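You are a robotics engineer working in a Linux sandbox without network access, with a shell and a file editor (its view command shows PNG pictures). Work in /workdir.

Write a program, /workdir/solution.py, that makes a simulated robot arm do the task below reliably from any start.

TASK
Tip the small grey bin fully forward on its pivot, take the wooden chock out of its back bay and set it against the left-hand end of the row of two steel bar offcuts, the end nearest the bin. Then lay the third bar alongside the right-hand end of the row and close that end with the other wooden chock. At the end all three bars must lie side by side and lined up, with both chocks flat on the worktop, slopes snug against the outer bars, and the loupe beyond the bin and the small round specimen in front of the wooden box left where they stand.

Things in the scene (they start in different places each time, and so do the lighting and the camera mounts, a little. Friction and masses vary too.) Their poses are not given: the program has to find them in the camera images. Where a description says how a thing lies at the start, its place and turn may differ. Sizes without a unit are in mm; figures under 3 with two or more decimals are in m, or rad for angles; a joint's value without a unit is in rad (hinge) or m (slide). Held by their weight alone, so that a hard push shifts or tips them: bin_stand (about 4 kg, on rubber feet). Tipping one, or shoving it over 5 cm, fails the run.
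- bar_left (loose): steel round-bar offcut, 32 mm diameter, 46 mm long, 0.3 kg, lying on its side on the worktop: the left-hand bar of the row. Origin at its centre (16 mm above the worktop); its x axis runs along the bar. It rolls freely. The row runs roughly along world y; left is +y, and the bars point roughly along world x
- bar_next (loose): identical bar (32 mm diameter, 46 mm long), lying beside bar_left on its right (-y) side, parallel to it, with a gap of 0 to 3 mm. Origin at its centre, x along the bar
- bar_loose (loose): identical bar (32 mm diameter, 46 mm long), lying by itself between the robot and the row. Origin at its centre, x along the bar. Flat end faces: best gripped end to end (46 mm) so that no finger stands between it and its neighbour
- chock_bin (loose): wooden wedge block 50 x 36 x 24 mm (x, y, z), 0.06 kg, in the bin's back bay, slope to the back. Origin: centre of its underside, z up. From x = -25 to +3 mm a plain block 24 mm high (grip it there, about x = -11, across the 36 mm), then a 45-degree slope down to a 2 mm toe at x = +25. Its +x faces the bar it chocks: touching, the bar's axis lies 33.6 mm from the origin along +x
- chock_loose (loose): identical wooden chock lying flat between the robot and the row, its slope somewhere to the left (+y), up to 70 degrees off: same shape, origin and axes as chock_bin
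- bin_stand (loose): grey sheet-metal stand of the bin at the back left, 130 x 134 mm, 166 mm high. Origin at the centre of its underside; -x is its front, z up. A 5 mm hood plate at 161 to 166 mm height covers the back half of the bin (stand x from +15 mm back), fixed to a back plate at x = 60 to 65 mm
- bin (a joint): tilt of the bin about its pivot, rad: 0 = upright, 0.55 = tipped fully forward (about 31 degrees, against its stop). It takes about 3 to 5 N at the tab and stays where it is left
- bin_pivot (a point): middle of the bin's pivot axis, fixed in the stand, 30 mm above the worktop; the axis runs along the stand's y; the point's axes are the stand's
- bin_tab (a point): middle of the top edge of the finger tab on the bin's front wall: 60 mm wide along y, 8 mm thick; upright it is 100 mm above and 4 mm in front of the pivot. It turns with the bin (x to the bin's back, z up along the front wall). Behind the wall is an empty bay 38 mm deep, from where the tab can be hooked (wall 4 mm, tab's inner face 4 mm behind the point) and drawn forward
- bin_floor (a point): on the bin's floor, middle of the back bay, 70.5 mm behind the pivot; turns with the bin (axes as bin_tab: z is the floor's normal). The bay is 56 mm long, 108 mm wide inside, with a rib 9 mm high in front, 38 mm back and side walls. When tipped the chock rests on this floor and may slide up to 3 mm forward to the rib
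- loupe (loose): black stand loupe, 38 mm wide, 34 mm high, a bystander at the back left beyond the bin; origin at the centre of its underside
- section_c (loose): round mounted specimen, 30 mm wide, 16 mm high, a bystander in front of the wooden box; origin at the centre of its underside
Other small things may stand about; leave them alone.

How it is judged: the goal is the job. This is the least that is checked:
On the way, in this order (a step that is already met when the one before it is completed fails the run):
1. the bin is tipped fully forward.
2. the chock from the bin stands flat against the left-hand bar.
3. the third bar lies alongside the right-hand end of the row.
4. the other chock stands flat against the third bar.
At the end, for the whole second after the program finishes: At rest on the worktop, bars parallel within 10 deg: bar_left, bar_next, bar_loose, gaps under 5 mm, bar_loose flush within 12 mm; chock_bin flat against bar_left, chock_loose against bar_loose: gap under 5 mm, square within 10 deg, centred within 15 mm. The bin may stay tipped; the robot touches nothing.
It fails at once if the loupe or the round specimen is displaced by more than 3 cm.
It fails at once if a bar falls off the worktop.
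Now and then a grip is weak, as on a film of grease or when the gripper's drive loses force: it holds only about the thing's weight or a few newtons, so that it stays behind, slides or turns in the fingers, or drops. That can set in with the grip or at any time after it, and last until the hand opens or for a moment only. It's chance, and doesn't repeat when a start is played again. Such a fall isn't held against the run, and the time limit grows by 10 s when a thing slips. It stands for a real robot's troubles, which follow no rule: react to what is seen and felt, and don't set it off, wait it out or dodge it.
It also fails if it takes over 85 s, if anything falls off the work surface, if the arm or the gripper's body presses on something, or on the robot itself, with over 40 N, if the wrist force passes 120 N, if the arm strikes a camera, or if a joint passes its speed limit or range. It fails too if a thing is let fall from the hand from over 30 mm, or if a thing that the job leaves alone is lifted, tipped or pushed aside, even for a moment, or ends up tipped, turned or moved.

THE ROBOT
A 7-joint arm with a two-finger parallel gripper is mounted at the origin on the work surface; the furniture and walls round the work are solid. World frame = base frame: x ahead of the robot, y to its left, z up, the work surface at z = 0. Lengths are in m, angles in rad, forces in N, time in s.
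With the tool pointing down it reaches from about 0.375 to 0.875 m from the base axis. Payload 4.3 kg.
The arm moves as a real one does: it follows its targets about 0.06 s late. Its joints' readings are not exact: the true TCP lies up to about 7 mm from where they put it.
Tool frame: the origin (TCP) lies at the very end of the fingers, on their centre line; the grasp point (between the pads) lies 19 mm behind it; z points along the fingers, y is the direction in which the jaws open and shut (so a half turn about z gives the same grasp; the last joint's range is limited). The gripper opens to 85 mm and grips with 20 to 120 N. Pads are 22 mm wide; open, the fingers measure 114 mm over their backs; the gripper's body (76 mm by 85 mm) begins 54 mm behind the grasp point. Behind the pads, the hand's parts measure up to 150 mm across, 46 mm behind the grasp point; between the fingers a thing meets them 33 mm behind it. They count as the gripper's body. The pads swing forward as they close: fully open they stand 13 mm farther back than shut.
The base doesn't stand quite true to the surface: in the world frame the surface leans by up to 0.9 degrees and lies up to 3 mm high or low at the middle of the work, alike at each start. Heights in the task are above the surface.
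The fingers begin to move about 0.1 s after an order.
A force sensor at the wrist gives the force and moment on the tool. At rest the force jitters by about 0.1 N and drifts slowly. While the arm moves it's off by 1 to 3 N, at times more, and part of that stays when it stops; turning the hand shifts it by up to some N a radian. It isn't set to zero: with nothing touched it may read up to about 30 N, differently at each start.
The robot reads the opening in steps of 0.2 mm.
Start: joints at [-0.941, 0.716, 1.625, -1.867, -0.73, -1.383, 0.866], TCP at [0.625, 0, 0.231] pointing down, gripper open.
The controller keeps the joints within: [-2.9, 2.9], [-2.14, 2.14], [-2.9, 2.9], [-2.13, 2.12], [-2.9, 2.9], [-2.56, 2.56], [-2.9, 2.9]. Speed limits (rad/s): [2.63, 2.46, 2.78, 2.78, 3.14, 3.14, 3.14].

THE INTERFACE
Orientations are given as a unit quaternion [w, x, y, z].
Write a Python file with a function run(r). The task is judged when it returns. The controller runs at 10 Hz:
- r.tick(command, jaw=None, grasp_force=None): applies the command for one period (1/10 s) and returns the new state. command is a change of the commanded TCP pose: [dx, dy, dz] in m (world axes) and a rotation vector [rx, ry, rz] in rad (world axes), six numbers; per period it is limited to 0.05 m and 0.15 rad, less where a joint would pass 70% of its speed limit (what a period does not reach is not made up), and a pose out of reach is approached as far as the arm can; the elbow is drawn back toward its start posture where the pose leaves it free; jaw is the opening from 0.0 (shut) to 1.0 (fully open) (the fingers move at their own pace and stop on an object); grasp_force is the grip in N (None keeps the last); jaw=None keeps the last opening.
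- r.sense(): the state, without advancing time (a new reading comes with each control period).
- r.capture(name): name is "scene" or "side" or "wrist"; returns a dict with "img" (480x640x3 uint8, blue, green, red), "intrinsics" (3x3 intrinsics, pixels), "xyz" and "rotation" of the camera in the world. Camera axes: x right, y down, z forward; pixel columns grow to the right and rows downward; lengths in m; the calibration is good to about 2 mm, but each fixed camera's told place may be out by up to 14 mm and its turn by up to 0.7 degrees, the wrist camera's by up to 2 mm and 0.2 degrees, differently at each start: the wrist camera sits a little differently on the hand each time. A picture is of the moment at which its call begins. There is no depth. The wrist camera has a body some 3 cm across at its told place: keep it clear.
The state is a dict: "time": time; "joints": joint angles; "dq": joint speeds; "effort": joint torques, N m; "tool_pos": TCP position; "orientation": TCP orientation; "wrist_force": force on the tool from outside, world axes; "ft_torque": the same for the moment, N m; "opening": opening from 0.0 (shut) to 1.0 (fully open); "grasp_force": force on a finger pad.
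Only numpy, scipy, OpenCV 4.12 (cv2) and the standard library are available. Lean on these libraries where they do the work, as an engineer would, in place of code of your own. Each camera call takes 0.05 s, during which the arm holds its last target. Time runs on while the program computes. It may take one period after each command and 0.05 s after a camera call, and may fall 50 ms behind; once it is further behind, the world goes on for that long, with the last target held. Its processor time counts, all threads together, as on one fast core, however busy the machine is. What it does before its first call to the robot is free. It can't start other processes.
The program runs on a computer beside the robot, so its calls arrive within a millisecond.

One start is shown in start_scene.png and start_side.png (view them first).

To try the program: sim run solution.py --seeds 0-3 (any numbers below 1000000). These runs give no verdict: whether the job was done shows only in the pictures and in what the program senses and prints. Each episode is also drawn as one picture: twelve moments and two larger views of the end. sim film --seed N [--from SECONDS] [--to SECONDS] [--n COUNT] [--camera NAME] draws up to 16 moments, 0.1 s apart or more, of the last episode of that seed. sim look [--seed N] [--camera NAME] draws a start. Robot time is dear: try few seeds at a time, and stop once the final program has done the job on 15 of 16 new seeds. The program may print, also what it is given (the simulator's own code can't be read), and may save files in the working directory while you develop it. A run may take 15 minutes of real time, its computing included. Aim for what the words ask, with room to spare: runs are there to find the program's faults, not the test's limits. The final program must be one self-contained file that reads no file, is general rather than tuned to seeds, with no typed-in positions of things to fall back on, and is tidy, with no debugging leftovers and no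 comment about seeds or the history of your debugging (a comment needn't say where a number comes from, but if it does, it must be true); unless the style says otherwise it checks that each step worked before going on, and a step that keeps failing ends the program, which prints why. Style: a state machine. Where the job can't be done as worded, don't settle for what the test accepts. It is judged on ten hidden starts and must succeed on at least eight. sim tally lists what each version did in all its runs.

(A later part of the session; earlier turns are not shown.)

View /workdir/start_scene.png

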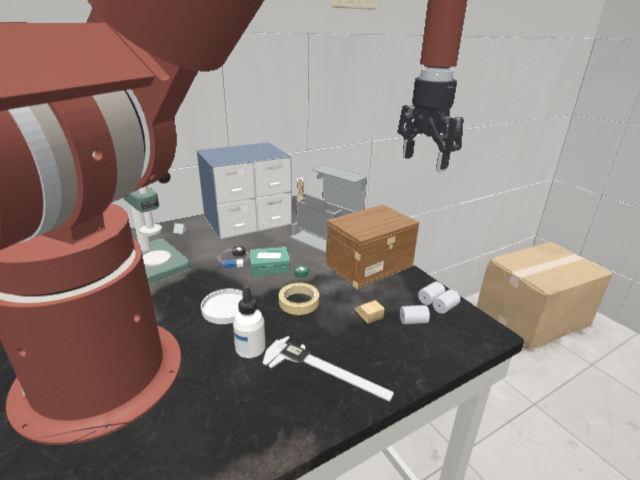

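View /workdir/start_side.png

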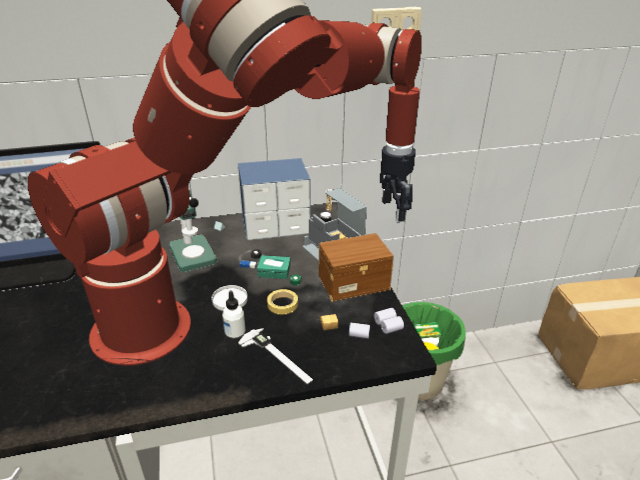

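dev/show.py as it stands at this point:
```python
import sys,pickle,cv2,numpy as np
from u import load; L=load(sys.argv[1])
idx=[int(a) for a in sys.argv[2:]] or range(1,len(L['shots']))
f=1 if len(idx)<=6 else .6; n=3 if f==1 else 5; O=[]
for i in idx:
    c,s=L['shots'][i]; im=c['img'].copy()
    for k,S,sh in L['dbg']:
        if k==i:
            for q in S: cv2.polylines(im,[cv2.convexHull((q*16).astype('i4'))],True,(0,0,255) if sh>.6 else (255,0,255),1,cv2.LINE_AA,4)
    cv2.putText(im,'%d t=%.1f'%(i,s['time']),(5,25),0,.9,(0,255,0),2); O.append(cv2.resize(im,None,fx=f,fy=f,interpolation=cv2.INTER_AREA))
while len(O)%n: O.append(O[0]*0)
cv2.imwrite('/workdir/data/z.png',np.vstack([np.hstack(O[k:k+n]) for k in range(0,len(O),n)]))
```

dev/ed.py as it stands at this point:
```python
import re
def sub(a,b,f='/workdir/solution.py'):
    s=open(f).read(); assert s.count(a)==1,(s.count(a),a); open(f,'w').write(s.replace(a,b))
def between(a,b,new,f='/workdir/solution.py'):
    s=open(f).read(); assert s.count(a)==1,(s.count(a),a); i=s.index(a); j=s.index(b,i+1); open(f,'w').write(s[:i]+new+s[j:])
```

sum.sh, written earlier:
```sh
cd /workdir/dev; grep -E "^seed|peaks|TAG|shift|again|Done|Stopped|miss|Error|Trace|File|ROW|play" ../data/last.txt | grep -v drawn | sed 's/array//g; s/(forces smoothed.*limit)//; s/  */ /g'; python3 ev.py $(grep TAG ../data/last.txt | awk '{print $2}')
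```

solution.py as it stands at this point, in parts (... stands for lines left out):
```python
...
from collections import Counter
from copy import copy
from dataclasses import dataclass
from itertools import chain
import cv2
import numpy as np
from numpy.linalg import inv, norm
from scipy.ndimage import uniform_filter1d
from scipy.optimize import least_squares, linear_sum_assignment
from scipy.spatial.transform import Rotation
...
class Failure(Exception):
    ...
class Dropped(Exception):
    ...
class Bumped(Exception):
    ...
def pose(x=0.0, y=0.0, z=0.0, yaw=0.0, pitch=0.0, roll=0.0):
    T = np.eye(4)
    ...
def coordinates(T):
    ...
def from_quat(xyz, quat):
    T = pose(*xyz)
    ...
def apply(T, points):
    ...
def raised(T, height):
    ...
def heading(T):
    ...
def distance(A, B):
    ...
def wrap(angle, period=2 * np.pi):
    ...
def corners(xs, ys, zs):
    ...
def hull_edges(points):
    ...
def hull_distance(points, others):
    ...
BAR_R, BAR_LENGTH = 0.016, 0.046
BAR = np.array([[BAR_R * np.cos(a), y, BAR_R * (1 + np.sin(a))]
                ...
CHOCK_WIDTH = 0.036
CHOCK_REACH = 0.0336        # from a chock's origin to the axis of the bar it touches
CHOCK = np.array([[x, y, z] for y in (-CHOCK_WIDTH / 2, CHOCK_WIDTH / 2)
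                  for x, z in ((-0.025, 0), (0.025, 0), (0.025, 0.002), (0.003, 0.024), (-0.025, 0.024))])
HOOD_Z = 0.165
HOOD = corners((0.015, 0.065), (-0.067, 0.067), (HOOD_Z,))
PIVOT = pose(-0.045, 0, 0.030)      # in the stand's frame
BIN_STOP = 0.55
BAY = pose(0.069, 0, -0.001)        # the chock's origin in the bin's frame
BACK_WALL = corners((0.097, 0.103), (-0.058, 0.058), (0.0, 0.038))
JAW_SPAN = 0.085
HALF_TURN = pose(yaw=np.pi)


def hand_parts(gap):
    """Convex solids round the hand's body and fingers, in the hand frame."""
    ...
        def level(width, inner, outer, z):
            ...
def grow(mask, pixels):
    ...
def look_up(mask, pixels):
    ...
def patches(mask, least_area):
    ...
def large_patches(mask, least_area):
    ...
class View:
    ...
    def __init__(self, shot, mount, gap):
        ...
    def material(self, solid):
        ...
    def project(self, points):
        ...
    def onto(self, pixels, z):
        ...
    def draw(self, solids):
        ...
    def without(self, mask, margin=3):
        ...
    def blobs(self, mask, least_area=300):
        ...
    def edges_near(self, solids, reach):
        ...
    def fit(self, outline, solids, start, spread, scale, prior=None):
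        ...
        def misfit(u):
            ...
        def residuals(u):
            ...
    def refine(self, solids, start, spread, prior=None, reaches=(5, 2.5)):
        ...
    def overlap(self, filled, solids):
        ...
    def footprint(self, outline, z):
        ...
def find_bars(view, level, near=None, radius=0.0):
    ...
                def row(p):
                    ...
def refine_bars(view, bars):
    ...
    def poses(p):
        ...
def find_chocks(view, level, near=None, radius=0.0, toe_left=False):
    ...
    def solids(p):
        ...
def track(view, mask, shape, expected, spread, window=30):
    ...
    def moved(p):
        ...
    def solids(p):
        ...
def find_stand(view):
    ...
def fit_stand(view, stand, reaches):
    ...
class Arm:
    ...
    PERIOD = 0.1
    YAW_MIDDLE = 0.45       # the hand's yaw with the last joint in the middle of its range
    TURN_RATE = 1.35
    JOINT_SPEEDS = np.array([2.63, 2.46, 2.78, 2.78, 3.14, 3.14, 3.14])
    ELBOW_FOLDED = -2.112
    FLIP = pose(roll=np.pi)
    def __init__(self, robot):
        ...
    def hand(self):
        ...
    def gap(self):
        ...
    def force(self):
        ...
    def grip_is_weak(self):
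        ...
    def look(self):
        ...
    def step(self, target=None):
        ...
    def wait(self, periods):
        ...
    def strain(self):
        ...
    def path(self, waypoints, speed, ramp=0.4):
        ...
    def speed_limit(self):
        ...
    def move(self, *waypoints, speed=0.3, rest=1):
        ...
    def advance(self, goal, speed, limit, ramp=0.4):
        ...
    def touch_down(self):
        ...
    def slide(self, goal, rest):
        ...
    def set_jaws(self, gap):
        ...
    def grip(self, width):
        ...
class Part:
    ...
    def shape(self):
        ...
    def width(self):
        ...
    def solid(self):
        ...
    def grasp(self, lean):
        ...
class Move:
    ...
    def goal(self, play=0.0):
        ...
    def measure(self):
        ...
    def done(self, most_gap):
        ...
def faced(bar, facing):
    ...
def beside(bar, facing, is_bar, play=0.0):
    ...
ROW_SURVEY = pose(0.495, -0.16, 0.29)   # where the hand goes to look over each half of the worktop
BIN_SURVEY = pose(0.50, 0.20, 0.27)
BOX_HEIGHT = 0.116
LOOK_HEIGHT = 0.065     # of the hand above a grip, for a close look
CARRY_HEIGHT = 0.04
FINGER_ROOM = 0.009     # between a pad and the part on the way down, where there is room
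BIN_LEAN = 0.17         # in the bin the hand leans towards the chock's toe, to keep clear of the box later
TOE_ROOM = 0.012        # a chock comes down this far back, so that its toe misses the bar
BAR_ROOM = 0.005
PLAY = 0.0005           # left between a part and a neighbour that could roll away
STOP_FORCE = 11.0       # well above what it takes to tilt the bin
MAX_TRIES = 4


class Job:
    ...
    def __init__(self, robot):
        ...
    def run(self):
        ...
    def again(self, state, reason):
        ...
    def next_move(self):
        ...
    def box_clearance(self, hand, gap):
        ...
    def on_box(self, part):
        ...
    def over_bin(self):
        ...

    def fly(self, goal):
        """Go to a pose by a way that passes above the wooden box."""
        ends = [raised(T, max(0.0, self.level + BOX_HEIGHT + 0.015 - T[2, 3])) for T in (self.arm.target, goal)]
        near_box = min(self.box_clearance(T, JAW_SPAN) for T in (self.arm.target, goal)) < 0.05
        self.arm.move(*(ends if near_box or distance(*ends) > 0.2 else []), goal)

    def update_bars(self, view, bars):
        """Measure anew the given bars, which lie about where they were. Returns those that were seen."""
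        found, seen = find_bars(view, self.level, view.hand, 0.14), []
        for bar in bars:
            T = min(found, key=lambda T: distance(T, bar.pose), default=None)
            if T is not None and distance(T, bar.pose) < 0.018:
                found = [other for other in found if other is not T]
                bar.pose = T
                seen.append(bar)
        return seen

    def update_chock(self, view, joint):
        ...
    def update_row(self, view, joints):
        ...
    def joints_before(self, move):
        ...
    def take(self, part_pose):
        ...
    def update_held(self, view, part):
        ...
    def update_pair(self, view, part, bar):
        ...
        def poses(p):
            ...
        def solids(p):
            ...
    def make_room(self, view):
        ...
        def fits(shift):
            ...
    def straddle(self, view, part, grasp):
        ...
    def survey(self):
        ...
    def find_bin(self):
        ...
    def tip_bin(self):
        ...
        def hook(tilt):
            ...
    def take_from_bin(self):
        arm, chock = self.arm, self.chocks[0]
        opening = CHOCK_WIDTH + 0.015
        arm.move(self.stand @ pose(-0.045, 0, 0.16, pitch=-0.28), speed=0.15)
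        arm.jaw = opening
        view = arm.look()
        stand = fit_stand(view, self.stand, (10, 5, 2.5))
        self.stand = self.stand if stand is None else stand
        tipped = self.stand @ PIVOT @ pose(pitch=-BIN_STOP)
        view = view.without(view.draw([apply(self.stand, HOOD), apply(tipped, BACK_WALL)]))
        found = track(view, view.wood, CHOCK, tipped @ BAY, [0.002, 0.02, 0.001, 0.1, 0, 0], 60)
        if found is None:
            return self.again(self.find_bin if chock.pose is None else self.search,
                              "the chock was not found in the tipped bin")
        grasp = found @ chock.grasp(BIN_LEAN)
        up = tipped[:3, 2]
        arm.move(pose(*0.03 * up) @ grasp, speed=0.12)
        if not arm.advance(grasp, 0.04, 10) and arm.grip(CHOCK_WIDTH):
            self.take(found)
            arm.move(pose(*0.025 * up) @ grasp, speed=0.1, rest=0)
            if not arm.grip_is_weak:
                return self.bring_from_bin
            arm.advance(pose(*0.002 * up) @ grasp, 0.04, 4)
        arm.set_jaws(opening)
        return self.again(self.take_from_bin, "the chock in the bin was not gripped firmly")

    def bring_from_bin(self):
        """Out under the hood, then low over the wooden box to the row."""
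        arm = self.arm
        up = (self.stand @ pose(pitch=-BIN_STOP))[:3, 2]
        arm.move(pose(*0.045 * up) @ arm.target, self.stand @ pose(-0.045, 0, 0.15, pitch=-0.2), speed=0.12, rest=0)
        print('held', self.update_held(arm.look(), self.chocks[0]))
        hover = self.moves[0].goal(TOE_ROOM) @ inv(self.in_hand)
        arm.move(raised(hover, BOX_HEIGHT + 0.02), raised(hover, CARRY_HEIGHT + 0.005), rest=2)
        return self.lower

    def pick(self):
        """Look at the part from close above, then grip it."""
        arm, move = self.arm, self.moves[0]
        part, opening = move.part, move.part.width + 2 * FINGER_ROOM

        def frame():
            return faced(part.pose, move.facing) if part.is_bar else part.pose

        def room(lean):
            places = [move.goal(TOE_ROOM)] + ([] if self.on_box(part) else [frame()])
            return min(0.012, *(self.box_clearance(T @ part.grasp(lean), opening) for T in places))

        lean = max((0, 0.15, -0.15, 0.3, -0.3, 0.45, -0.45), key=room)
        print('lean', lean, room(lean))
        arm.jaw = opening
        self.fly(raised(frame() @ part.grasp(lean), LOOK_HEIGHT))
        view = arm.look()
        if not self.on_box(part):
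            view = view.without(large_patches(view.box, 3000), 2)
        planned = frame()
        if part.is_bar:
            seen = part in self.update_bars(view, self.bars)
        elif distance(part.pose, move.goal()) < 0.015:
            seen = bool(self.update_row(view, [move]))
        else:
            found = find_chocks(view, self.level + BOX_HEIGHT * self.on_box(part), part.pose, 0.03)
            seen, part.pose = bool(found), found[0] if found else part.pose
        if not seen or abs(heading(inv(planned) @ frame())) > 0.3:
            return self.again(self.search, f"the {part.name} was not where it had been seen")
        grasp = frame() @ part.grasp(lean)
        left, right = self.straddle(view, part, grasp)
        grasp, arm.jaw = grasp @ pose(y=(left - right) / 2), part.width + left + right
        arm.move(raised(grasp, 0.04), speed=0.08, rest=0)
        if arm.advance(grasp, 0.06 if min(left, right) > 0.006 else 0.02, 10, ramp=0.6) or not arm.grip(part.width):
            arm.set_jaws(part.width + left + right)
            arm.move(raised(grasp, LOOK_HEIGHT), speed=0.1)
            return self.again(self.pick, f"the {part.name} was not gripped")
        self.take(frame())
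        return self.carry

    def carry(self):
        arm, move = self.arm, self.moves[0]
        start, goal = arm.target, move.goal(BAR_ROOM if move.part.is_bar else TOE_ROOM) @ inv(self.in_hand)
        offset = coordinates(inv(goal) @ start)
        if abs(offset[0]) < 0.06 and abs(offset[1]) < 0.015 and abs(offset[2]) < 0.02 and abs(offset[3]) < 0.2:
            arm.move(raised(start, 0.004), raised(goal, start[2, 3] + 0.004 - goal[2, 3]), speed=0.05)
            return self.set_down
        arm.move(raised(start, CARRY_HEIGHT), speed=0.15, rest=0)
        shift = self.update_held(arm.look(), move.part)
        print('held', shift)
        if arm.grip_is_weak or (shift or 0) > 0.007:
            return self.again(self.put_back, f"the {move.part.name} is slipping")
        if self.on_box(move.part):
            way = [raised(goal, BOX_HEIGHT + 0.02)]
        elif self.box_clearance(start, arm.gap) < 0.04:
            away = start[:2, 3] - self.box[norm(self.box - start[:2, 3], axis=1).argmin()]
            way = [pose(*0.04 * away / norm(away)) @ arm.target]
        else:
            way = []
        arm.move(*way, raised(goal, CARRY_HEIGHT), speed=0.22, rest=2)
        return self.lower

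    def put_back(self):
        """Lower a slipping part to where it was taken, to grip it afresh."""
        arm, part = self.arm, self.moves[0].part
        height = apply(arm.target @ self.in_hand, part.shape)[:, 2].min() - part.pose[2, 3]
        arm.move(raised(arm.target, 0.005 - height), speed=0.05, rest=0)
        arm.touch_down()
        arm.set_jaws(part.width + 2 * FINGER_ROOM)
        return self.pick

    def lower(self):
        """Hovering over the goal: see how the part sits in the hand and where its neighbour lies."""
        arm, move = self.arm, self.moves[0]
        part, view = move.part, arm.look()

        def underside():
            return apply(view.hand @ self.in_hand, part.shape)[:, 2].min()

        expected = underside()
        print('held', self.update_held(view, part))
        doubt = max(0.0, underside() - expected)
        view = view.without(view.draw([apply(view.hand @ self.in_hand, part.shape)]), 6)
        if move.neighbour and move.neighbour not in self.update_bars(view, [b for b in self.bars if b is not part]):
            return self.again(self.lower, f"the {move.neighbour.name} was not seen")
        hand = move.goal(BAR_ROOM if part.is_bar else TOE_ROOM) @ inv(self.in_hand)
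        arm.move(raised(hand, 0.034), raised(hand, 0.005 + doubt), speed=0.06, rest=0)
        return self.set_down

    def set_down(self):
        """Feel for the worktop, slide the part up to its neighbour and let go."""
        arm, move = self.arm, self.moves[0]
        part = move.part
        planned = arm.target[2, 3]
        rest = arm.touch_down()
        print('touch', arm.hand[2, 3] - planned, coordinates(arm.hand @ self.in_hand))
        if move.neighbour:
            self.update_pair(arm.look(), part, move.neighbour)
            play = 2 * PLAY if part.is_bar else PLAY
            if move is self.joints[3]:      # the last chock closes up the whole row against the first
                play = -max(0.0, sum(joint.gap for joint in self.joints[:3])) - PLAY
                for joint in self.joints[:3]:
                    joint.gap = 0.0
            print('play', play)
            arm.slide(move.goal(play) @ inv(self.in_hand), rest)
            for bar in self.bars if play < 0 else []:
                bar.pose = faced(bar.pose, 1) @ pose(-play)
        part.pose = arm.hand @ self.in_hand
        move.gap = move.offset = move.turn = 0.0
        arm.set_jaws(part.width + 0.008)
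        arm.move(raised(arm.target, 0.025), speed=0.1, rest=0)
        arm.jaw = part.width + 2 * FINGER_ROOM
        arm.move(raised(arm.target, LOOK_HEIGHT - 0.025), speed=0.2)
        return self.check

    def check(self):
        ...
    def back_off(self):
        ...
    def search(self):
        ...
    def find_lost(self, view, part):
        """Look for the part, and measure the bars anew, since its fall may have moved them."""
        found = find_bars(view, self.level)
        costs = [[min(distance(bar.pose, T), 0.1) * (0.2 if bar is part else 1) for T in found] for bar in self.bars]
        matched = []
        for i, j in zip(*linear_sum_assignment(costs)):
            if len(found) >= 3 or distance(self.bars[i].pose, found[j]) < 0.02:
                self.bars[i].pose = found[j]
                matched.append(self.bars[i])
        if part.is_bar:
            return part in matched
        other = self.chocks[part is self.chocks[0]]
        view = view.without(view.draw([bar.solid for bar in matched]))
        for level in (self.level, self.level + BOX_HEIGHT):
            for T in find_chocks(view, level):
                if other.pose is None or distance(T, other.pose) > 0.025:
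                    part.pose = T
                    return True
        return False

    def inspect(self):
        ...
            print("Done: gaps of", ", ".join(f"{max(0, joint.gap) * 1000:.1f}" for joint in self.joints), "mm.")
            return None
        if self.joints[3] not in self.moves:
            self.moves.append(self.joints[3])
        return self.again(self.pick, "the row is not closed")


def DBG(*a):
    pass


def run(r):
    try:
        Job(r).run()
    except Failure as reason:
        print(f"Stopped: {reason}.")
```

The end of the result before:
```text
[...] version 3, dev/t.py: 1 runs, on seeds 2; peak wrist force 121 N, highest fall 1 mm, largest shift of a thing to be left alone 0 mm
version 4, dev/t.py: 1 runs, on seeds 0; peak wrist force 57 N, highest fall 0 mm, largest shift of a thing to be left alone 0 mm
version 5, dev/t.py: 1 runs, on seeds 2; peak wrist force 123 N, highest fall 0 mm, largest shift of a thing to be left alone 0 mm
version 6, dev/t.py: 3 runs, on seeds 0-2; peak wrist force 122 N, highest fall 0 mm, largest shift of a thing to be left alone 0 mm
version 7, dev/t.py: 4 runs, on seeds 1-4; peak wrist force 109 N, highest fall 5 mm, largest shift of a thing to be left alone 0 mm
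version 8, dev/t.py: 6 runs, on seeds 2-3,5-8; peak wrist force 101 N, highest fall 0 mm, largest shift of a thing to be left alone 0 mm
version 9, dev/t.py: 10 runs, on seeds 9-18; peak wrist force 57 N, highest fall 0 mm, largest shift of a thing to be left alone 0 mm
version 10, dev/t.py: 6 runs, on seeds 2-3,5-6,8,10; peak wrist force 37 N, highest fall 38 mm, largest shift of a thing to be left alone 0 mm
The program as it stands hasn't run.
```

```bash
cd /workdir/dev && cp ../solution.py v10.py && cat u.py && grep -E "^seed|TAG|INJECT| s  |again|Stopped|Done|track" ../data/last.txt | cut -c1-170 | head -150; python3 show.py 03327
```

View /workdir/data/z.png

```text
import numpy as np, cv2, pickle
from scipy.spatial.transform import Rotation as Ro
np.set_printoptions(precision=4,suppress=True,linewidth=170)
def RR(c): return Ro.from_quat(c['rotation'],scalar_first=True).as_matrix()
def bp(c,uv,z):
    d=RR(c)@np.linalg.solve(c['intrinsics'],[uv[0],uv[1],1]); return c['xyz']+d*(z-c['xyz'][2])/d[2]
def pr(c,P):
    q=(np.atleast_2d(P)-c['xyz'])@RR(c)@np.array(c['intrinsics']).T; return q[:,:2]/q[:,2:]
def tri(*obs):
    A=0;b=0
    for c,uv in obs:
        d=RR(c)@np.linalg.solve(c['intrinsics'],[uv[0],uv[1],1]); d/=np.linalg.norm(d); M=np.eye(3)-np.outer(d,d); A=A+M;b=b+M@c['xyz']
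    return np.linalg.solve(A,b)
def load(tag):
    L={'ticks':[],'shots':[],'dbg':[]}; f=open('/workdir/data/L%s.pk'%tag,'rb')
    try:
        while 1: k,v=pickle.load(f); L[k].append(v)
    except EOFError: return L
seed 2: ran (21.87 s, 0.42 s of it while the program computed)
    TAG 03327
      0.1 s  survey
      1.3 s  find_bin
      4.2 s  tip_bin
      9.0 s  take_from_bin
           3 track [-0.0013  0.0014 -0.0007  0.0087] 0.99 0.85 [ 0.5508  0.2168  0.0607  0.2001 -0.55  ]
           3 track [-0.0013  0.0014 -0.0007  0.0081] 0.98 0.86 [ 0.5507  0.2167  0.0607  0.1993 -0.55  ]
     13.7 s  bring_from_bin
    INJECT 13.7167 [0.5253 0.2128 0.0872]
             the bin's chock slipped from the fingers; trying again
     14.1 s  take_from_bin
           4 track [-0.0008 -0.0025 -0.0001 -0.0083] 0.16 0.22 [ 0.5517  0.2131  0.0615  0.179  -0.55  ]
           4 track [-0.0028 -0.0017  0.0003  0.0092] 0.19 0.13 [ 0.5496  0.2136  0.0607  0.1995 -0.55  ]
             the chock was not found in the tipped bin; trying again
     15.1 s  search
    Stopped: the bin's chock was not found lying flat where it could be gripped.
seed 3: ran (54.68 s, 0.23 s of it while the program computed)
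    TAG 04544
      0.1 s  survey
      1.3 s  find_bin
      4.0 s  tip_bin
      8.9 s  take_from_bin
           3 track [-0.0009  0.0006 -0.0002  0.0114] 0.97 0.98 [ 0.5299  0.2139  0.0627  0.3143 -0.55  ]
     13.7 s  bring_from_bin
           4 track [0.0006 0.0008 0.0006 0.0003] 0.97 0.81 [ 0.4861  0.2028  0.1466  0.3018 -0.3742]
           4 track [ 0.0006  0.0008  0.0006 -0.0015] 0.97 0.79 [ 0.4861  0.2028  0.1466  0.3017 -0.376 ]
    INJECT 15.65 [0.4965 0.0954 0.1462]
             the bin's chock slipped from the fingers; trying again
     16.1 s  search
     16.9 s  pick
     20.6 s  carry
           7 track [0.0002 0.001  0.     0.0159] 0.97 0.9 [ 0.5225  0.048   0.1545 -0.3901  0.0074]
           7 track [0.0002 0.001  0.0001 0.0178] 0.97 0.9 [ 0.5225  0.048   0.1546 -0.3901  0.0092]
     23.0 s  lower
           8 track [-0.001  -0.0007 -0.0016 -0.0338] 0.99 0.96 [ 0.553  -0.0953  0.0391 -1.5503 -0.0172]
     24.0 s  set_down
     28.5 s  check
           10 track [-0.0006 -0.0002 -0.     -0.0073] 0.99 0.97 [ 0.5549 -0.1102 -0.0004 -1.5603  0.    ]
     28.5 s  pick
     34.3 s  carry
           12 track [-0.0001  0.0016] 0.91 0.86 [ 0.4014 -0.1795  0.0454  1.2997  0.    ]
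           12 track [-0.0001  0.0015] 0.91 0.86 [ 0.4014 -0.1795  0.0454  1.2997  0.    ]
     36.5 s  lower
           13 track [-0.0001 -0.0003] 0.96 0.86 [ 0.56   -0.2165  0.04    1.5781  0.    ]
           13 track [-0.0001 -0.0003] 0.96 0.86 [ 0.56   -0.2165  0.04    1.5781  0.    ]
     37.4 s  set_down
     41.1 s  check
     41.1 s  pick
     45.0 s  carry
           17 track [-0.0002  0.0006  0.0011  0.0017] 0.99 0.98 [ 0.4658 -0.0834  0.0416  1.0847  0.0007]
     47.3 s  lower
           18 track [ 0.0002  0.0001  0.0002 -0.0134] 0.99 0.98 [ 0.5577 -0.2608  0.042   1.5808 -0.0138]
     48.2 s  set_down
     52.6 s  check
           20 track [-0.0008  0.0004  0.     -0.0012] 0.98 1.0 [ 0.5527 -0.239   0.0013  1.589   0.    ]
     52.6 s  inspect
           21 track [-0.0003  0.     -0.      0.0104] 0.99 1.0 [ 0.5527 -0.1059  0.0007 -1.5509  0.    ]
           21 track [-0.0004 -0.0002  0.      0.0015] 0.97 1.0 [ 0.5525 -0.2392  0.0007  1.5843  0.    ]
    Done: gaps of 0.9, 0.3, 0.0, 1.1 mm.
seed 5: ran (55.01 s, 0.21 s of it while the program computed)
    TAG 04932
      0.1 s  survey
      1.3 s  find_bin
      4.2 s  tip_bin
      9.2 s  take_from_bin
           3 track [-0.0007  0.0041 -0.0001 -0.0141] 0.95 0.62 [ 0.5548  0.2345  0.0613  0.1979 -0.5499]
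           3 track [-0.0004  0.005   0.0003 -0.0043] 0.95 0.98 [ 0.5546  0.2353  0.0618  0.2094 -0.55  ]
     13.9 s  bring_from_bin
           4 track [ 0.0006  0.0004 -0.0001 -0.0659] 0.98 0.96 [ 0.5115  0.2223  0.1445  0.2125 -0.4393]
    INJECT 17.25 [ 0.5758 -0.0448  0.0526]
     17.4 s  lower
           5 track [-0.0016  0.0027  0.0021 -0.0102] 0.36 0.42 [ 0.5789 -0.055   0.0452 -1.6694 -0.0096]
           5 track [ 0.0018  0.0009 -0.0375 -0.0256] 0.99 0.95 [ 0.5763 -0.0581  0.0057 -1.6692 -0.025 ]
             the bin's chock slipped from the fingers; trying again
     17.7 s  search
     19.2 s  pick
           7 track [-0.0052 -0.0024  0.     -0.0351] 0.83 0.37 [ 0.5767 -0.0667 -0.0012 -1.6886  0.    ]
           7 track [-0.0128 -0.0036 -0.     -0.0263] 0.97 0.9 [ 0.5761 -0.059  -0.0012 -1.6798  0.    ]
     22.9 s  carry
     23.4 s  set_down
     27.4 s  check
           9 track [-0.0025 -0.0003 -0.      0.0154] 0.98 0.93 [ 0.5785 -0.0703 -0.0029 -1.6543  0.    ]
     27.4 s  pick
     33.4 s  carry
           11 track [-0.0001  0.0007] 0.9 0.93 [ 0.4902 -0.2198  0.0437  0.9144  0.    ]
           11 track [-0.0001  0.0007] 0.9 0.97 [ 0.4902 -0.2198  0.0437  0.9144  0.    ]
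     35.2 s  lower
           12 track [-0.0001 -0.0002] 0.94 0.97 [ 0.5683 -0.1745  0.0393  1.4621  0.    ]
     36.1 s  set_down
     39.7 s  check
     39.7 s  pick
     44.5 s  carry
           16 track [-0.0001 -0.0002  0.0011 -0.0025] 0.99 0.88 [ 0.457  -0.0877  0.0402  0.4557 -0.0083]
           16 track [-0.0001 -0.0002  0.0011 -0.0079] 0.99 0.92 [ 0.457  -0.0877  0.0403  0.4557 -0.0137]
     47.0 s  lower
           17 track [0.0001 0.0002 0.0002 0.0016] 0.99 0.9 [ 0.5631 -0.2203  0.0405  1.4613 -0.0092]
           17 track [0.0001 0.0001 0.0002 0.0065] 0.99 0.88 [ 0.5631 -0.2203  0.0405  1.4613 -0.0042]
     48.0 s  set_down
     52.9 s  check
           19 track [-0.0009  0.0012 -0.     -0.0023] 0.99 1.0 [ 0.5611 -0.2004 -0.0005  1.4561  0.    ]
     52.9 s  inspect
           20 track [-0.0003 -0.0004 -0.      0.0033] 0.99 1.0 [ 0.5779 -0.0691 -0.0003 -1.67    0.    ]
           20 track [ 0.0001 -0.0001 -0.      0.0034] 0.98 1.0 [ 0.5607 -0.2002 -0.0002  1.4556  0.    ]
    Done: gaps of 0.4, 0.3, 0.0, 0.8 mm.
seed 6: ran (37.4 s)
    TAG 06004
      0.1 s  survey
      1.3 s  find_bin
      4.0 s  tip_bin
      9.0 s  take_from_bin
           3 track [-0.0013 -0.0029  0.0001  0.006 ] 0.97 1.0 [ 0.5201  0.225   0.0631  0.4449 -0.55  ]
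     14.3 s  bring_from_bin
           4 track [ 0.      0.0003 -0.0003 -0.0475] 0.96 0.96 [ 0.4782  0.2097  0.1458  0.4384 -0.4219]
     17.9 s  lower
           5 track [-0.0002 -0.0003 -0.0003  0.0138] 0.99 1.0 [ 0.5806 -0.0566  0.045  -1.4385  0.0165]
     18.9 s  set_down
     23.5 s  check
           7 track [-0.0007 -0.0001 -0.      0.0015] 0.98 0.98 [ 0.5877 -0.0721 -0.     -1.4477  0.    ]
     23.5 s  pick
     29.9 s  carry
           9 track [-0.0001  0.0015] 0.97 0.9 [ 0.4678 -0.2395  0.0461  1.6483  0.    ]
           9 track [-0.0001  0.0015] 0.97 0.9 [ 0.4678 -0.2395  0.0461  1.6483  0.    ]
    INJECT 31.25 [ 0.527  -0.2086  0.0509]
             the third bar slipped from the fingers; trying again
     31.6 s  search
    Stopped: the third bar was not found lying flat where it could be gripped.
seed 8: ran (71.98 s, 0.28 s of it while the program computed)
    TAG 02995
      0.1 s  survey
      1.3 s  find_bin
      4.2 s  tip_bin
      9.2 s  take_from_bin
           3 track [-0.0005 -0.0043  0.0003  0.0008] 0.98 0.61 [ 0.5443  0.2093  0.0629  0.2222 -0.55  ]
           3 track [-0.0009 -0.0041 -0.0003  0.0092] 0.98 0.98 [ 0.5442  0.2095  0.0622  0.2321 -0.55  ]
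     13.9 s  bring_from_bin
           4 track [ 0.0005  0.0015  0.0003 -0.0567] 0.97 0.81 [ 0.4976  0.2061  0.1446  0.2168 -0.4291]
           4 track [ 0.0007  0.0015  0.0005 -0.0711] 0.98 0.92 [ 0.4977  0.2061  0.145   0.2168 -0.4435]
     17.4 s  lower
           5 track [-0.0013 -0.0006 -0.0014  0.0502] 0.99 0.94 [ 0.541  -0.0787  0.044  -1.4795  0.0516]
     18.5 s  set_down
     23.2 s  check
           7 track [-0.001   0.0003 -0.     -0.0083] 0.98 0.89 [ 0.5493 -0.0944  0.0009 -1.485   0.    ]
           7 track [-0.001   0.0003 -0.     -0.0071] 0.98 0.91 [ 0.5493 -0.0944  0.0009 -1.4838  0.    ]
     23.2 s  pick
     29.4 s  carry
           9 track [ 0.    -0.002] 0.92 0.77 [ 0.466  -0.0796  0.0405  1.8578  0.    ]
           9 track [ 0.     -0.0021] 0.92 0.77 [ 0.466  -0.0796  0.0405  1.8578  0.    ]
    INJECT 30.825 [ 0.4732 -0.1336  0.0503]
             the third bar slipped from the fingers; trying again
```

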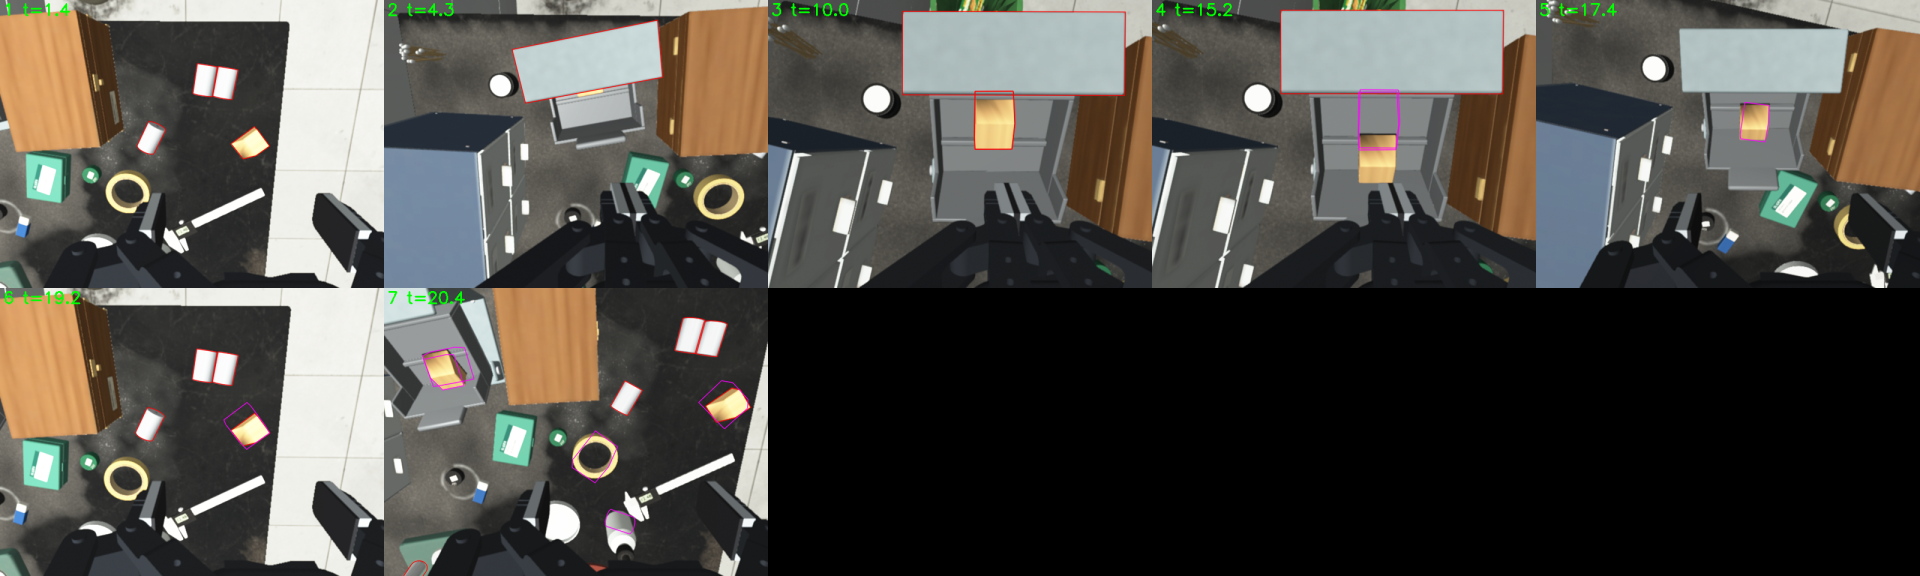

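```bash
cd /workdir/dev && python3 show.py 06004 9 10 11 12; python3 - <<'E'
import sys; sys.path.insert(0,'..')
from u import *; import solution as S
L=load('06004'); c,s=L['shots'][1]
print(S.coordinates(np.linalg.inv(S.from_quat(s['tool_pos'],s['orientation'])@S.Arm.FLIP)@S.from_quat(c['xyz'],c['rotation'])))
E
```

View /workdir/data/z.png

```text
[ 0.0749  0.0245  0.1418 -1.5727  0.0005  2.8425]
```

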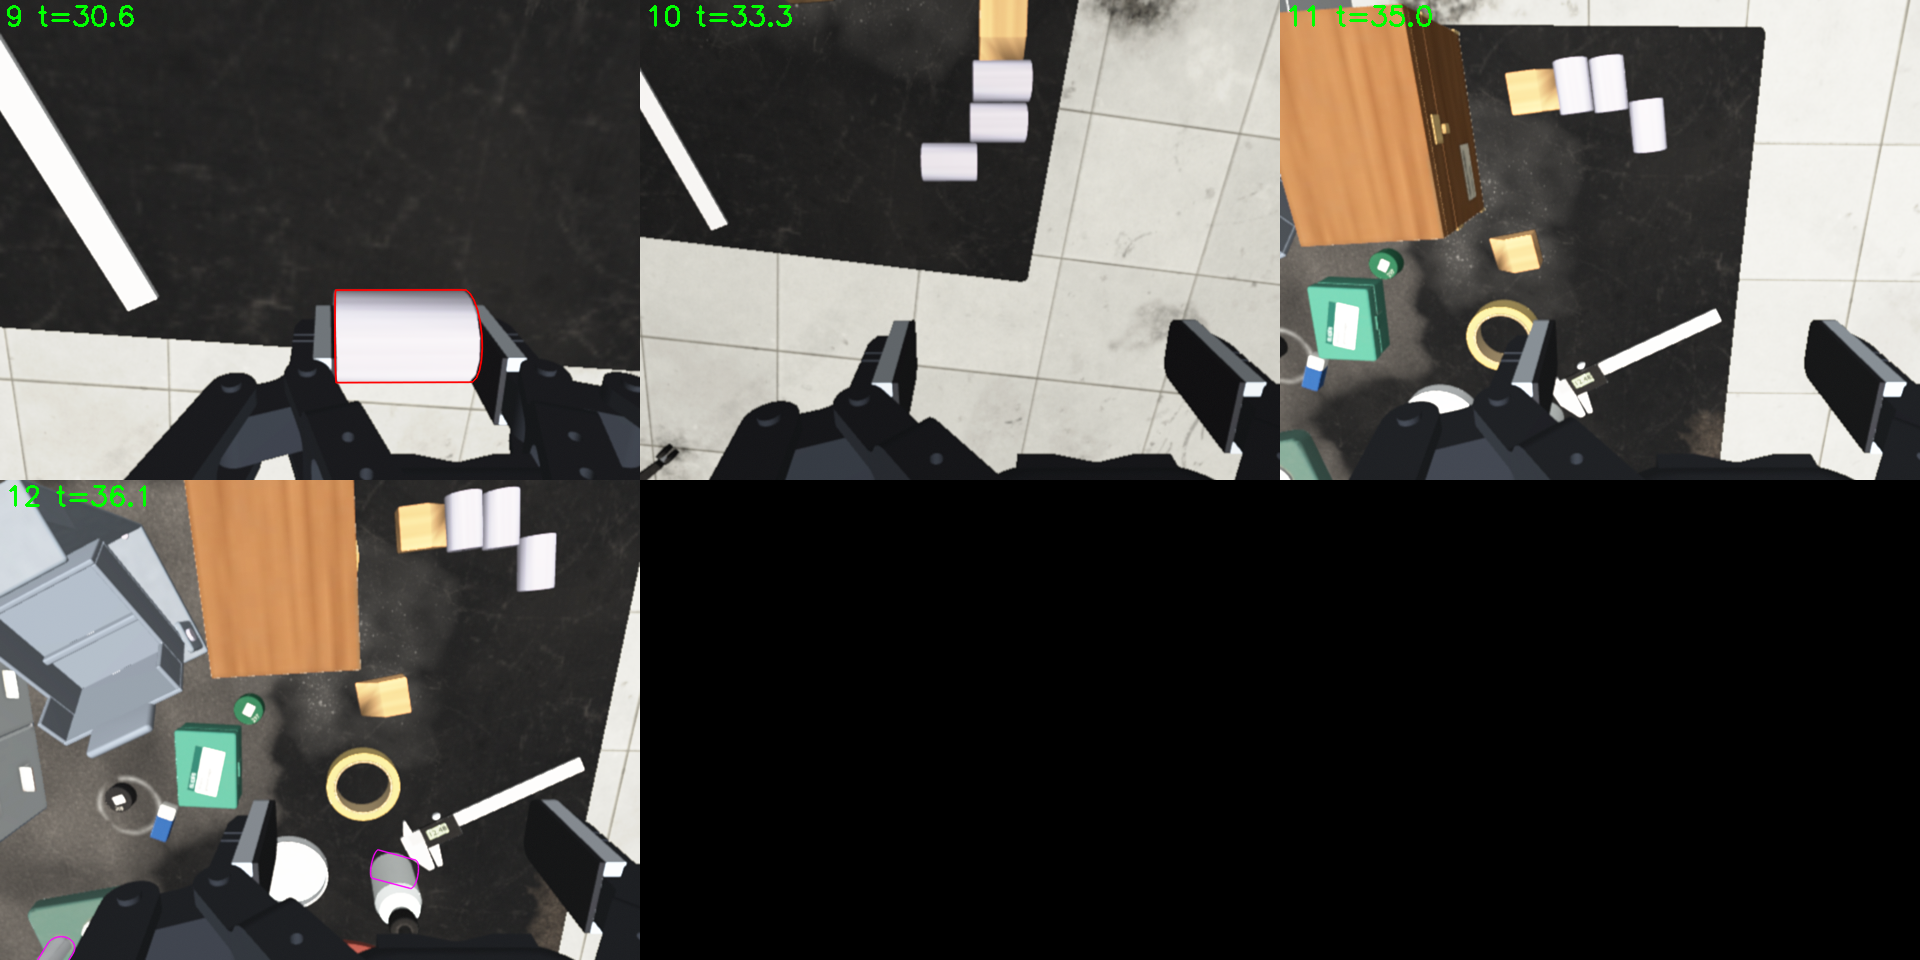

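```bash
cd /workdir/dev && cat > e9.py <<'E'
from ed import *
import re
f='/workdir/solution.py'
s=open(f).read()
s=s.replace("def DBG(*a):\n    pass\n\n\n","")
s=s.replace("print('held', self.update_held(arm.look(), self.chocks[0]))","self.update_held(arm.look(), self.chocks[0])")
s=s.replace("print('held', self.update_held(view, part))","self.update_held(view, part)")
s=''.join(l for l in s.splitlines(True) if 'DBG(' not in l and not l.strip().startswith("print('") and 'planned = arm.target[2, 3]' not in l)
open(f,'w').write(s)
sub("""BAY = pose(0.069, 0, -0.001)        # the chock's origin in the bin's frame
""","""BACK_BAY = pose(0.069, 0, -0.001)   # the chock in the bin's frame
FRONT_BAY = pose(0.027, 0, 0.0055, pitch=-0.22)     # the same after sliding forward over the rib
""")
sub("""        found = track(view, view.wood, CHOCK, tipped @ BAY, [0.002, 0.02, 0.001, 0.1, 0, 0], 60)
        if found is None:
""","""        found = track(view, view.wood, CHOCK, tipped @ BACK_BAY, [0.002, 0.02, 0.001, 0.1, 0, 0], 60)
        lean, up = BIN_LEAN, tipped[:3, 2]
        if found is None and chock.pose is not None:
            found = track(view, view.wood, CHOCK, tipped @ FRONT_BAY, [0.004, 0.02, 0.002, 0.1, 0.05, 0], 60)
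            lean, up = FRONT_LEAN, self.stand[:3, 2]
        if found is None:
""")
sub("""        grasp = found @ chock.grasp(BIN_LEAN)
        up = tipped[:3, 2]
""","""        grasp = found @ chock.grasp(lean)
""")
sub("""TOE_ROOM = 0.012 ""","""FRONT_LEAN = 0.6        # and much farther in the front bay, to keep clear of the bin's front wall
TOE_ROOM = 0.012 """)
between("    def bring_from_bin(self):","    def pick(self):",'''    def bring_from_bin(self):
        """Out under the hood, then low over the wooden box to the row."""
        arm, chock = self.arm, self.chocks[0]
        askew = abs(coordinates(self.in_hand)[4]) > (BIN_LEAN + FRONT_LEAN) / 2
        up = (self.stand @ pose(pitch=0 if askew else -BIN_STOP))[:3, 2]
        arm.move(pose(*0.045 * up) @ arm.target, self.stand @ pose(-0.045, 0, 0.15, pitch=-0.2),
                 speed=0.12, rest=0)
        self.update_held(arm.look(), chock)
        chock.pose = self.moves[0].goal(TOE_ROOM)
        hover = chock.pose @ inv(self.in_hand)
        arm.move(raised(hover, BOX_HEIGHT + 0.02), raised(hover, CARRY_HEIGHT + 0.005), rest=2)
        return self.put_down if askew else self.lower

''')
sub("self.again(self.put_back,","self.again(self.put_down,")
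sub('''    def put_back(self):
        """Lower a slipping part to where it was taken, to grip it afresh."""''','''    def put_down(self):
        """Lower a badly held part to the surface below it, to grip it afresh."""''')
sub('''    def update_bars(self, view, bars):''','''    def see_bars(self, view, radius=np.inf):
        """Poses of the bars round the hand, even if the one being moved lies out of line against the row."""
        def find(*hidden):
            rest = view.without(view.draw([apply(T, BAR) for T in hidden]), 5) if hidden else view
            return find_bars(rest, self.level, view.hand, radius)

        found = find()
        if len(found) < 2 and self.moves and self.moves[0].part.is_bar:
            stray = find(*(bar.pose for bar in self.bars if bar is not self.moves[0].part))
            found = max(found, stray and stray + find(*stray), key=len)
        return found

    def update_bars(self, view, bars):''')
sub("found, seen = find_bars(view, self.level, view.hand, 0.14), []","found, seen = self.see_bars(view, 0.14), []")
sub("""        found = find_bars(view, self.level)
        costs""","""        found = self.see_bars(view)
        costs""")
sub("""        if arm.advance(grasp, 0.06 if min(left, right) > 0.006 else 0.02, 10, ramp=0.6) or not arm.grip(part.width):
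""","""        if arm.advance(grasp, 0.06 if min(left, right) > 0.006 else 0.02, 10, ramp=0.6):
            arm.move(raised(arm.hand, 0.004), speed=0.05)       # a finger has met something: grip higher
        if arm.hand[2, 3] > grasp[2, 3] + 0.01 or not arm.grip(part.width):
""")
E
python3 e9.py
cat > wrap.py <<'E'

# ---- dev wrapper
import pickle
np.set_printoptions(precision=4,suppress=True,linewidth=170)
_n=[-1]; _F=[None]
def _log(*a): pickle.dump(a,_F[0]); _F[0].flush()
_ref=View.refine
def _refine(view,solids,*a,**k):
    p,share=_ref(view,solids,*a,**k); _log('dbg',(_n[0],[view.project(s) for s in solids(p)],share))
    print('      ',_n[0],'refine',round(share,2),p); return p,share
View.refine=_refine
_ur=Job.update_row
def _row(s,v,j):
    j=_ur(s,v,j); print('ROW', [(a.part.name[:5], np.round(np.array([a.gap, a.offset, a.turn]) * 1000, 1)) for a in j]); return j
Job.update_row=_row
class _R:
    def __init__(s,r): s.r=r
    def sense(s): return s.r.sense()
    def tick(s,c,**k):
        st=s.r.tick(c,**k); _log('ticks',(np.array(c),k,st)); return st
    def capture(s,n):
        c=s.r.capture(n); _n[0]+=1; _log('shots',(c,s.r.sense())); return c
_run=run
def run(r):
    tag='%05d'%(abs(r.capture('scene')['xyz'][0])*1e5); print('TAG',tag)
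    _F[0]=open('/workdir/data/L%s.pk'%tag,'wb')
    _run(_R(r))
E
python3 - <<'E'
import sys; sys.path.insert(0,'..')
from u import *; import solution as S
from solution import *
def mk(L,i):
    c,s=L['shots'][i]; m=inv(from_quat(s['tool_pos'],s['orientation'])@Arm.FLIP)@from_quat(c['xyz'],c['rotation']); return View(c,m,s['opening']*.085)
for tag,i in (('03327',4),('02722',4),('02722',5)):
    L=load(tag); st=find_stand(mk(L,2)); v=mk(L,i); s2=fit_stand(v,st,(10,5,2.5))
    if s2 is None: continue
    tp=s2@PIVOT@pose(pitch=-BIN_STOP)
    v=v.without(v.draw([apply(s2,HOOD),apply(tp,BACK_WALL)]))
    f=track(v,v.wood,CHOCK,tp@FRONT_BAY,[0.004, 0.02, 0.002, 0.1, 0.05, 0],60); print(tag,i,None if f is None else coordinates(inv(tp)@f))
    if f is not None:
        g=f@Part('c',False).grasp(0.6)
        P=np.vstack([apply(inv(tp)@g,p) for p in hand_parts(.051)]); print(' wall',[apply(inv(tp)@g,p)[apply(inv(tp)@g,p)[:,2]<.115,0].min(initial=1) for p in hand_parts(.051)], 'cam',apply(inv(s2)@g,[.075,.0245,.142]), coordinates(inv(s2)@g))
L=load('06004')
j=Job.__new__(Job); v=mk(L,7); j.level=0; b=find_bars(v,0); b.sort(key=lambda T:-T[1,3])
j.bars=[Part('a',True,b[0]),Part('b',True,b[1]),Part('c',True,b[1])]; j.moves=[Move(j.bars[2],1)]
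for i in (10,11,12): print([coordinates(T)[:4] for T in j.see_bars(mk(L,i))])
E
```

```text
03327 4 [ 0.027  -0.003   0.0037  0.0112 -0.2281 -0.0025]
 wall [np.float64(0.0017460481888215227), np.float64(0.0035375748657097425), np.float64(0.013651841930904664), np.float64(0.015274737487617637), np.float64(0.0029070247407185085), np.float64(0.012893044322864368), np.float64(0.01451593987957734)] cam [0.0074 0.0229 0.1976] [-0.041  -0.0031  0.0447  0.0092 -0.1781 -0.0077]
02722 4 [ 0.028   0.0037  0.0053  0.0116 -0.1809 -0.0025]
 wall [np.float64(0.006922158543844385), np.float64(0.005365491870017758), np.float64(0.016298925172226687), np.float64(0.018899977883547275), np.float64(0.004706970431652273), np.float64(0.015506467170125849), np.float64(0.01810751988144644)] cam [0.0145 0.0297 0.1979] [-0.0412  0.0036  0.0475  0.0093 -0.1309 -0.008 ]
02722 5 [ 0.0269  0.004   0.0062  0.004  -0.164  -0.0009]
 wall [np.float64(0.007689010025298354), np.float64(0.004420322190744346), np.float64(0.015604788497189047), np.float64(0.01859270842320617), np.float64(0.004193246301898739), np.float64(0.01533152768179857), np.float64(0.018319447607815696)] cam [0.0157 0.0291 0.1975] [-0.0426  0.004   0.048   0.0031 -0.114  -0.0028]
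[array([ 0.5561, -0.1757,  0.0004,  1.6995]), array([ 0.5923, -0.1381,  0.0003,  1.685 ]), array([ 0.5906, -0.1063,  0.0003,  1.6923])]
[array([ 0.557 , -0.1734,  0.0006,  1.6954]), array([ 0.5932, -0.136 ,  0.0011,  1.6839]), array([ 0.5915, -0.1043,  0.0011,  1.689 ])]
[array([ 0.5572, -0.1745,  0.0005,  1.6999]), array([ 0.5939, -0.138 , -0.0011,  1.6898]), array([ 0.5921, -0.1055, -0.0011,  1.6881])]
```

```bash
cd /workdir && sed -i 's/^FRONT_LEAN = 0.6  /FRONT_LEAN = 0.65 /' solution.py && cat solution.py dev/wrap.py dev/inj.py > dev/t.py; sim run dev/t.py --seeds 2,6,8,10 > data/last.txt; cat data/last.txt >> data/all.txt; grep -vE "refine" data/last.txt | sed 's/array//g' | cut -c1-220; bash dev/sum.sh | tail -20
```

```text
seed 2: ran (27.85 s, 0.2 s of it while the program computed)
  peaks (forces smoothed over 0.04 s; joint_speed as a share of its limit): {'wrist_N': 29.72, 'joint_speed': 0.43}
  printed:
    TAG 03327
      0.1 s  survey
      1.3 s  find_bin
      4.2 s  tip_bin
      8.9 s  take_from_bin
     13.8 s  bring_from_bin
    INJECT 13.75 [0.5253 0.2128 0.0872]
             the bin's chock slipped from the fingers; trying again
     14.2 s  take_from_bin
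             the chock in the bin was not gripped firmly; trying again
     17.1 s  take_from_bin
             the chock in the bin was not gripped firmly; trying again
     20.3 s  take_from_bin
             the chock in the bin was not gripped firmly; trying again
     23.5 s  take_from_bin
    Stopped: the chock in the bin was not gripped firmly.
seed 6: ran (57.91 s, 0.16 s of it while the program computed)
  peaks (forces smoothed over 0.04 s; joint_speed as a share of its limit): {'wrist_N': 34.33, 'joint_speed': 0.48}
  printed:
    TAG 06004
      0.1 s  survey
      1.3 s  find_bin
      4.0 s  tip_bin
      9.1 s  take_from_bin
     13.8 s  bring_from_bin
     17.4 s  lower
     18.4 s  set_down
     22.9 s  check
    ROW [('next ', ([1. , 2.4, 8.7])), ("bin's", ([0.8, 0.1, 0.2]))]
     22.9 s  pick
     29.4 s  carry
    INJECT 30.8 [ 0.527  -0.2087  0.0509]
             the third bar slipped from the fingers; trying again
     31.2 s  search
    ROW [('next ', ([-0.2,  2.2, -8.2]))]
     32.8 s  pick
     36.5 s  carry
     37.9 s  lower
     38.8 s  set_down
     42.5 s  check
    ROW [('next ', ([  0.7,   2.1, -12.9])), ('third', ([ 1.3, -0.6,  5.1]))]
     42.5 s  pick
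     47.3 s  carry
     49.8 s  lower
     50.8 s  set_down
     55.8 s  check
    ROW [('next ', ([0.7, 2. , 1.5])), ('third', ([-0. , -0.4,  0.7])), ('loose', ([ 0.7, -0.9, 16. ]))]
     55.8 s  inspect
    ROW [('next ', ([ 0.5,  1.8, -4.5])), ("bin's", ([ 0.5, -0.2, 11.8])), ('third', ([-0.5, -0.6,  7.7])), ('loose', ([ 0.7, -1. , 13.2]))]
    Done: gaps of 0.5, 0.5, 0.0, 0.7 mm.
seed 8: ran (58.33 s, 0.28 s of it while the program computed)
  peaks (forces smoothed over 0.04 s; joint_speed as a share of its limit): {'wrist_N': 28.02, 'joint_speed': 0.53}
  printed:
    TAG 02995
      0.1 s  survey
      1.3 s  find_bin
      4.2 s  tip_bin
      9.2 s  take_from_bin
     13.9 s  bring_from_bin
     17.4 s  lower
     18.4 s  set_down
     23.1 s  check
    ROW [('next ', ([ 0.6, -2.4, -1.2])), ("bin's", ([ 0.8,  0.3, -3.4]))]
     23.1 s  pick
     29.2 s  carry
    INJECT 30.6583 [ 0.4732 -0.1336  0.0503]
             the third bar slipped from the fingers; trying again
     31.1 s  search
    ROW [('next ', ([  3.9,  -1.5, -33.4])), ("bin's", ([  3.1,   0.7, -73.9]))]
     32.7 s  pick
     37.9 s  carry
     39.6 s  lower
     40.5 s  set_down
     44.2 s  check
    ROW [('next ', ([  4. ,  -1.4, -35.5])), ('third', ([ 1.4, -0.3,  0.8]))]
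     44.2 s  pick
     48.1 s  carry
     50.2 s  lower
     51.1 s  set_down
     56.2 s  check
    ROW [('next ', ([ 1.1, -2. , -9.7])), ('third', ([-0. ,  0.1, -2.3])), ('loose', ([  0.7,   2.5, -12.5]))]
     56.2 s  inspect
    ROW [('next ', ([-0. , -2.5, 16.5])), ("bin's", ([ 0.3, -0.1, -4.6])), ('third', ([ -0.2,   0.6, -26.6])), ('loose', ([ 1. ,  2.1, -4. ]))]
    Done: gaps of 0.0, 0.3, 0.0, 1.0 mm.
seed 10: ran (27.51 s, 0.16 s of it while the program computed)
  peaks (forces smoothed over 0.04 s; joint_speed as a share of its limit): {'wrist_N': 26.65, 'joint_speed': 0.4}
  printed:
    TAG 02722
      0.1 s  survey
      1.3 s  find_bin
      4.0 s  tip_bin
      8.9 s  take_from_bin
     13.7 s  bring_from_bin
    INJECT 14.4 [0.483  0.2099 0.118 ]
             the bin's chock slipped from the fingers; trying again
     14.8 s  take_from_bin
             the chock in the bin was not gripped firmly; trying again
     17.2 s  take_from_bin
             the chock in the bin was not gripped firmly; trying again
     20.3 s  take_from_bin
             the chock in the bin was not gripped firmly; trying again
     23.2 s  take_from_bin
    Stopped: the chock in the bin was not gripped firmly.
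seed 2 drawn, picture: /workdir/pics/film_40_2.png
seed 6 drawn, picture: /workdir/pics/film_40_6.png
seed 8 drawn, picture: /workdir/pics/film_40_8.png
seed 10 drawn, picture: /workdir/pics/film_40_10.png
4 run
 peaks : {'wrist_N': 28.02, 'joint_speed': 0.53}
 TAG 02995
 the third bar slipped from the fingers; trying again
 Done: gaps of 0.0, 0.3, 0.0, 1.0 mm.
seed 10: ran (27.51 s, 0.16 s of it while the program computed)
 peaks : {'wrist_N': 26.65, 'joint_speed': 0.4}
 TAG 02722
 the bin's chock slipped from the fingers; trying again
 the chock in the bin was not gripped firmly; trying again
 the chock in the bin was not gripped firmly; trying again
 the chock in the bin was not gripped firmly; trying again
 Stopped: the chock in the bin was not gripped firmly.
03327 F: 
   grip: 7.0:3N/0.0 12.9:32N/35.1 13.9:0N/38.4 
06004 F: 47.1:35 47.2:35 47.3:35 
   grip: 7.0:2N/0.0 13.0:33N/35.1 21.8:0N/43.9 29.2:29N/45.3 31.0:0N/48.6 36.3:29N/45.3 41.3:0N/53.9 47.1:28N/35.3 54.6:0N/43.9 
02995 F: 
   grip: 7.0:2N/0.0 13.1:32N/35.1 21.9:0N/43.9 29.0:30N/45.3 30.9:0N/48.6 37.7:30N/45.3 43.0:0N/53.9 47.9:27N/35.3 55.0:0N/43.9 
02722 F: 
   grip: 6.8:3N/0.0 12.9:32N/35.1 14.6:0N/38.4
```

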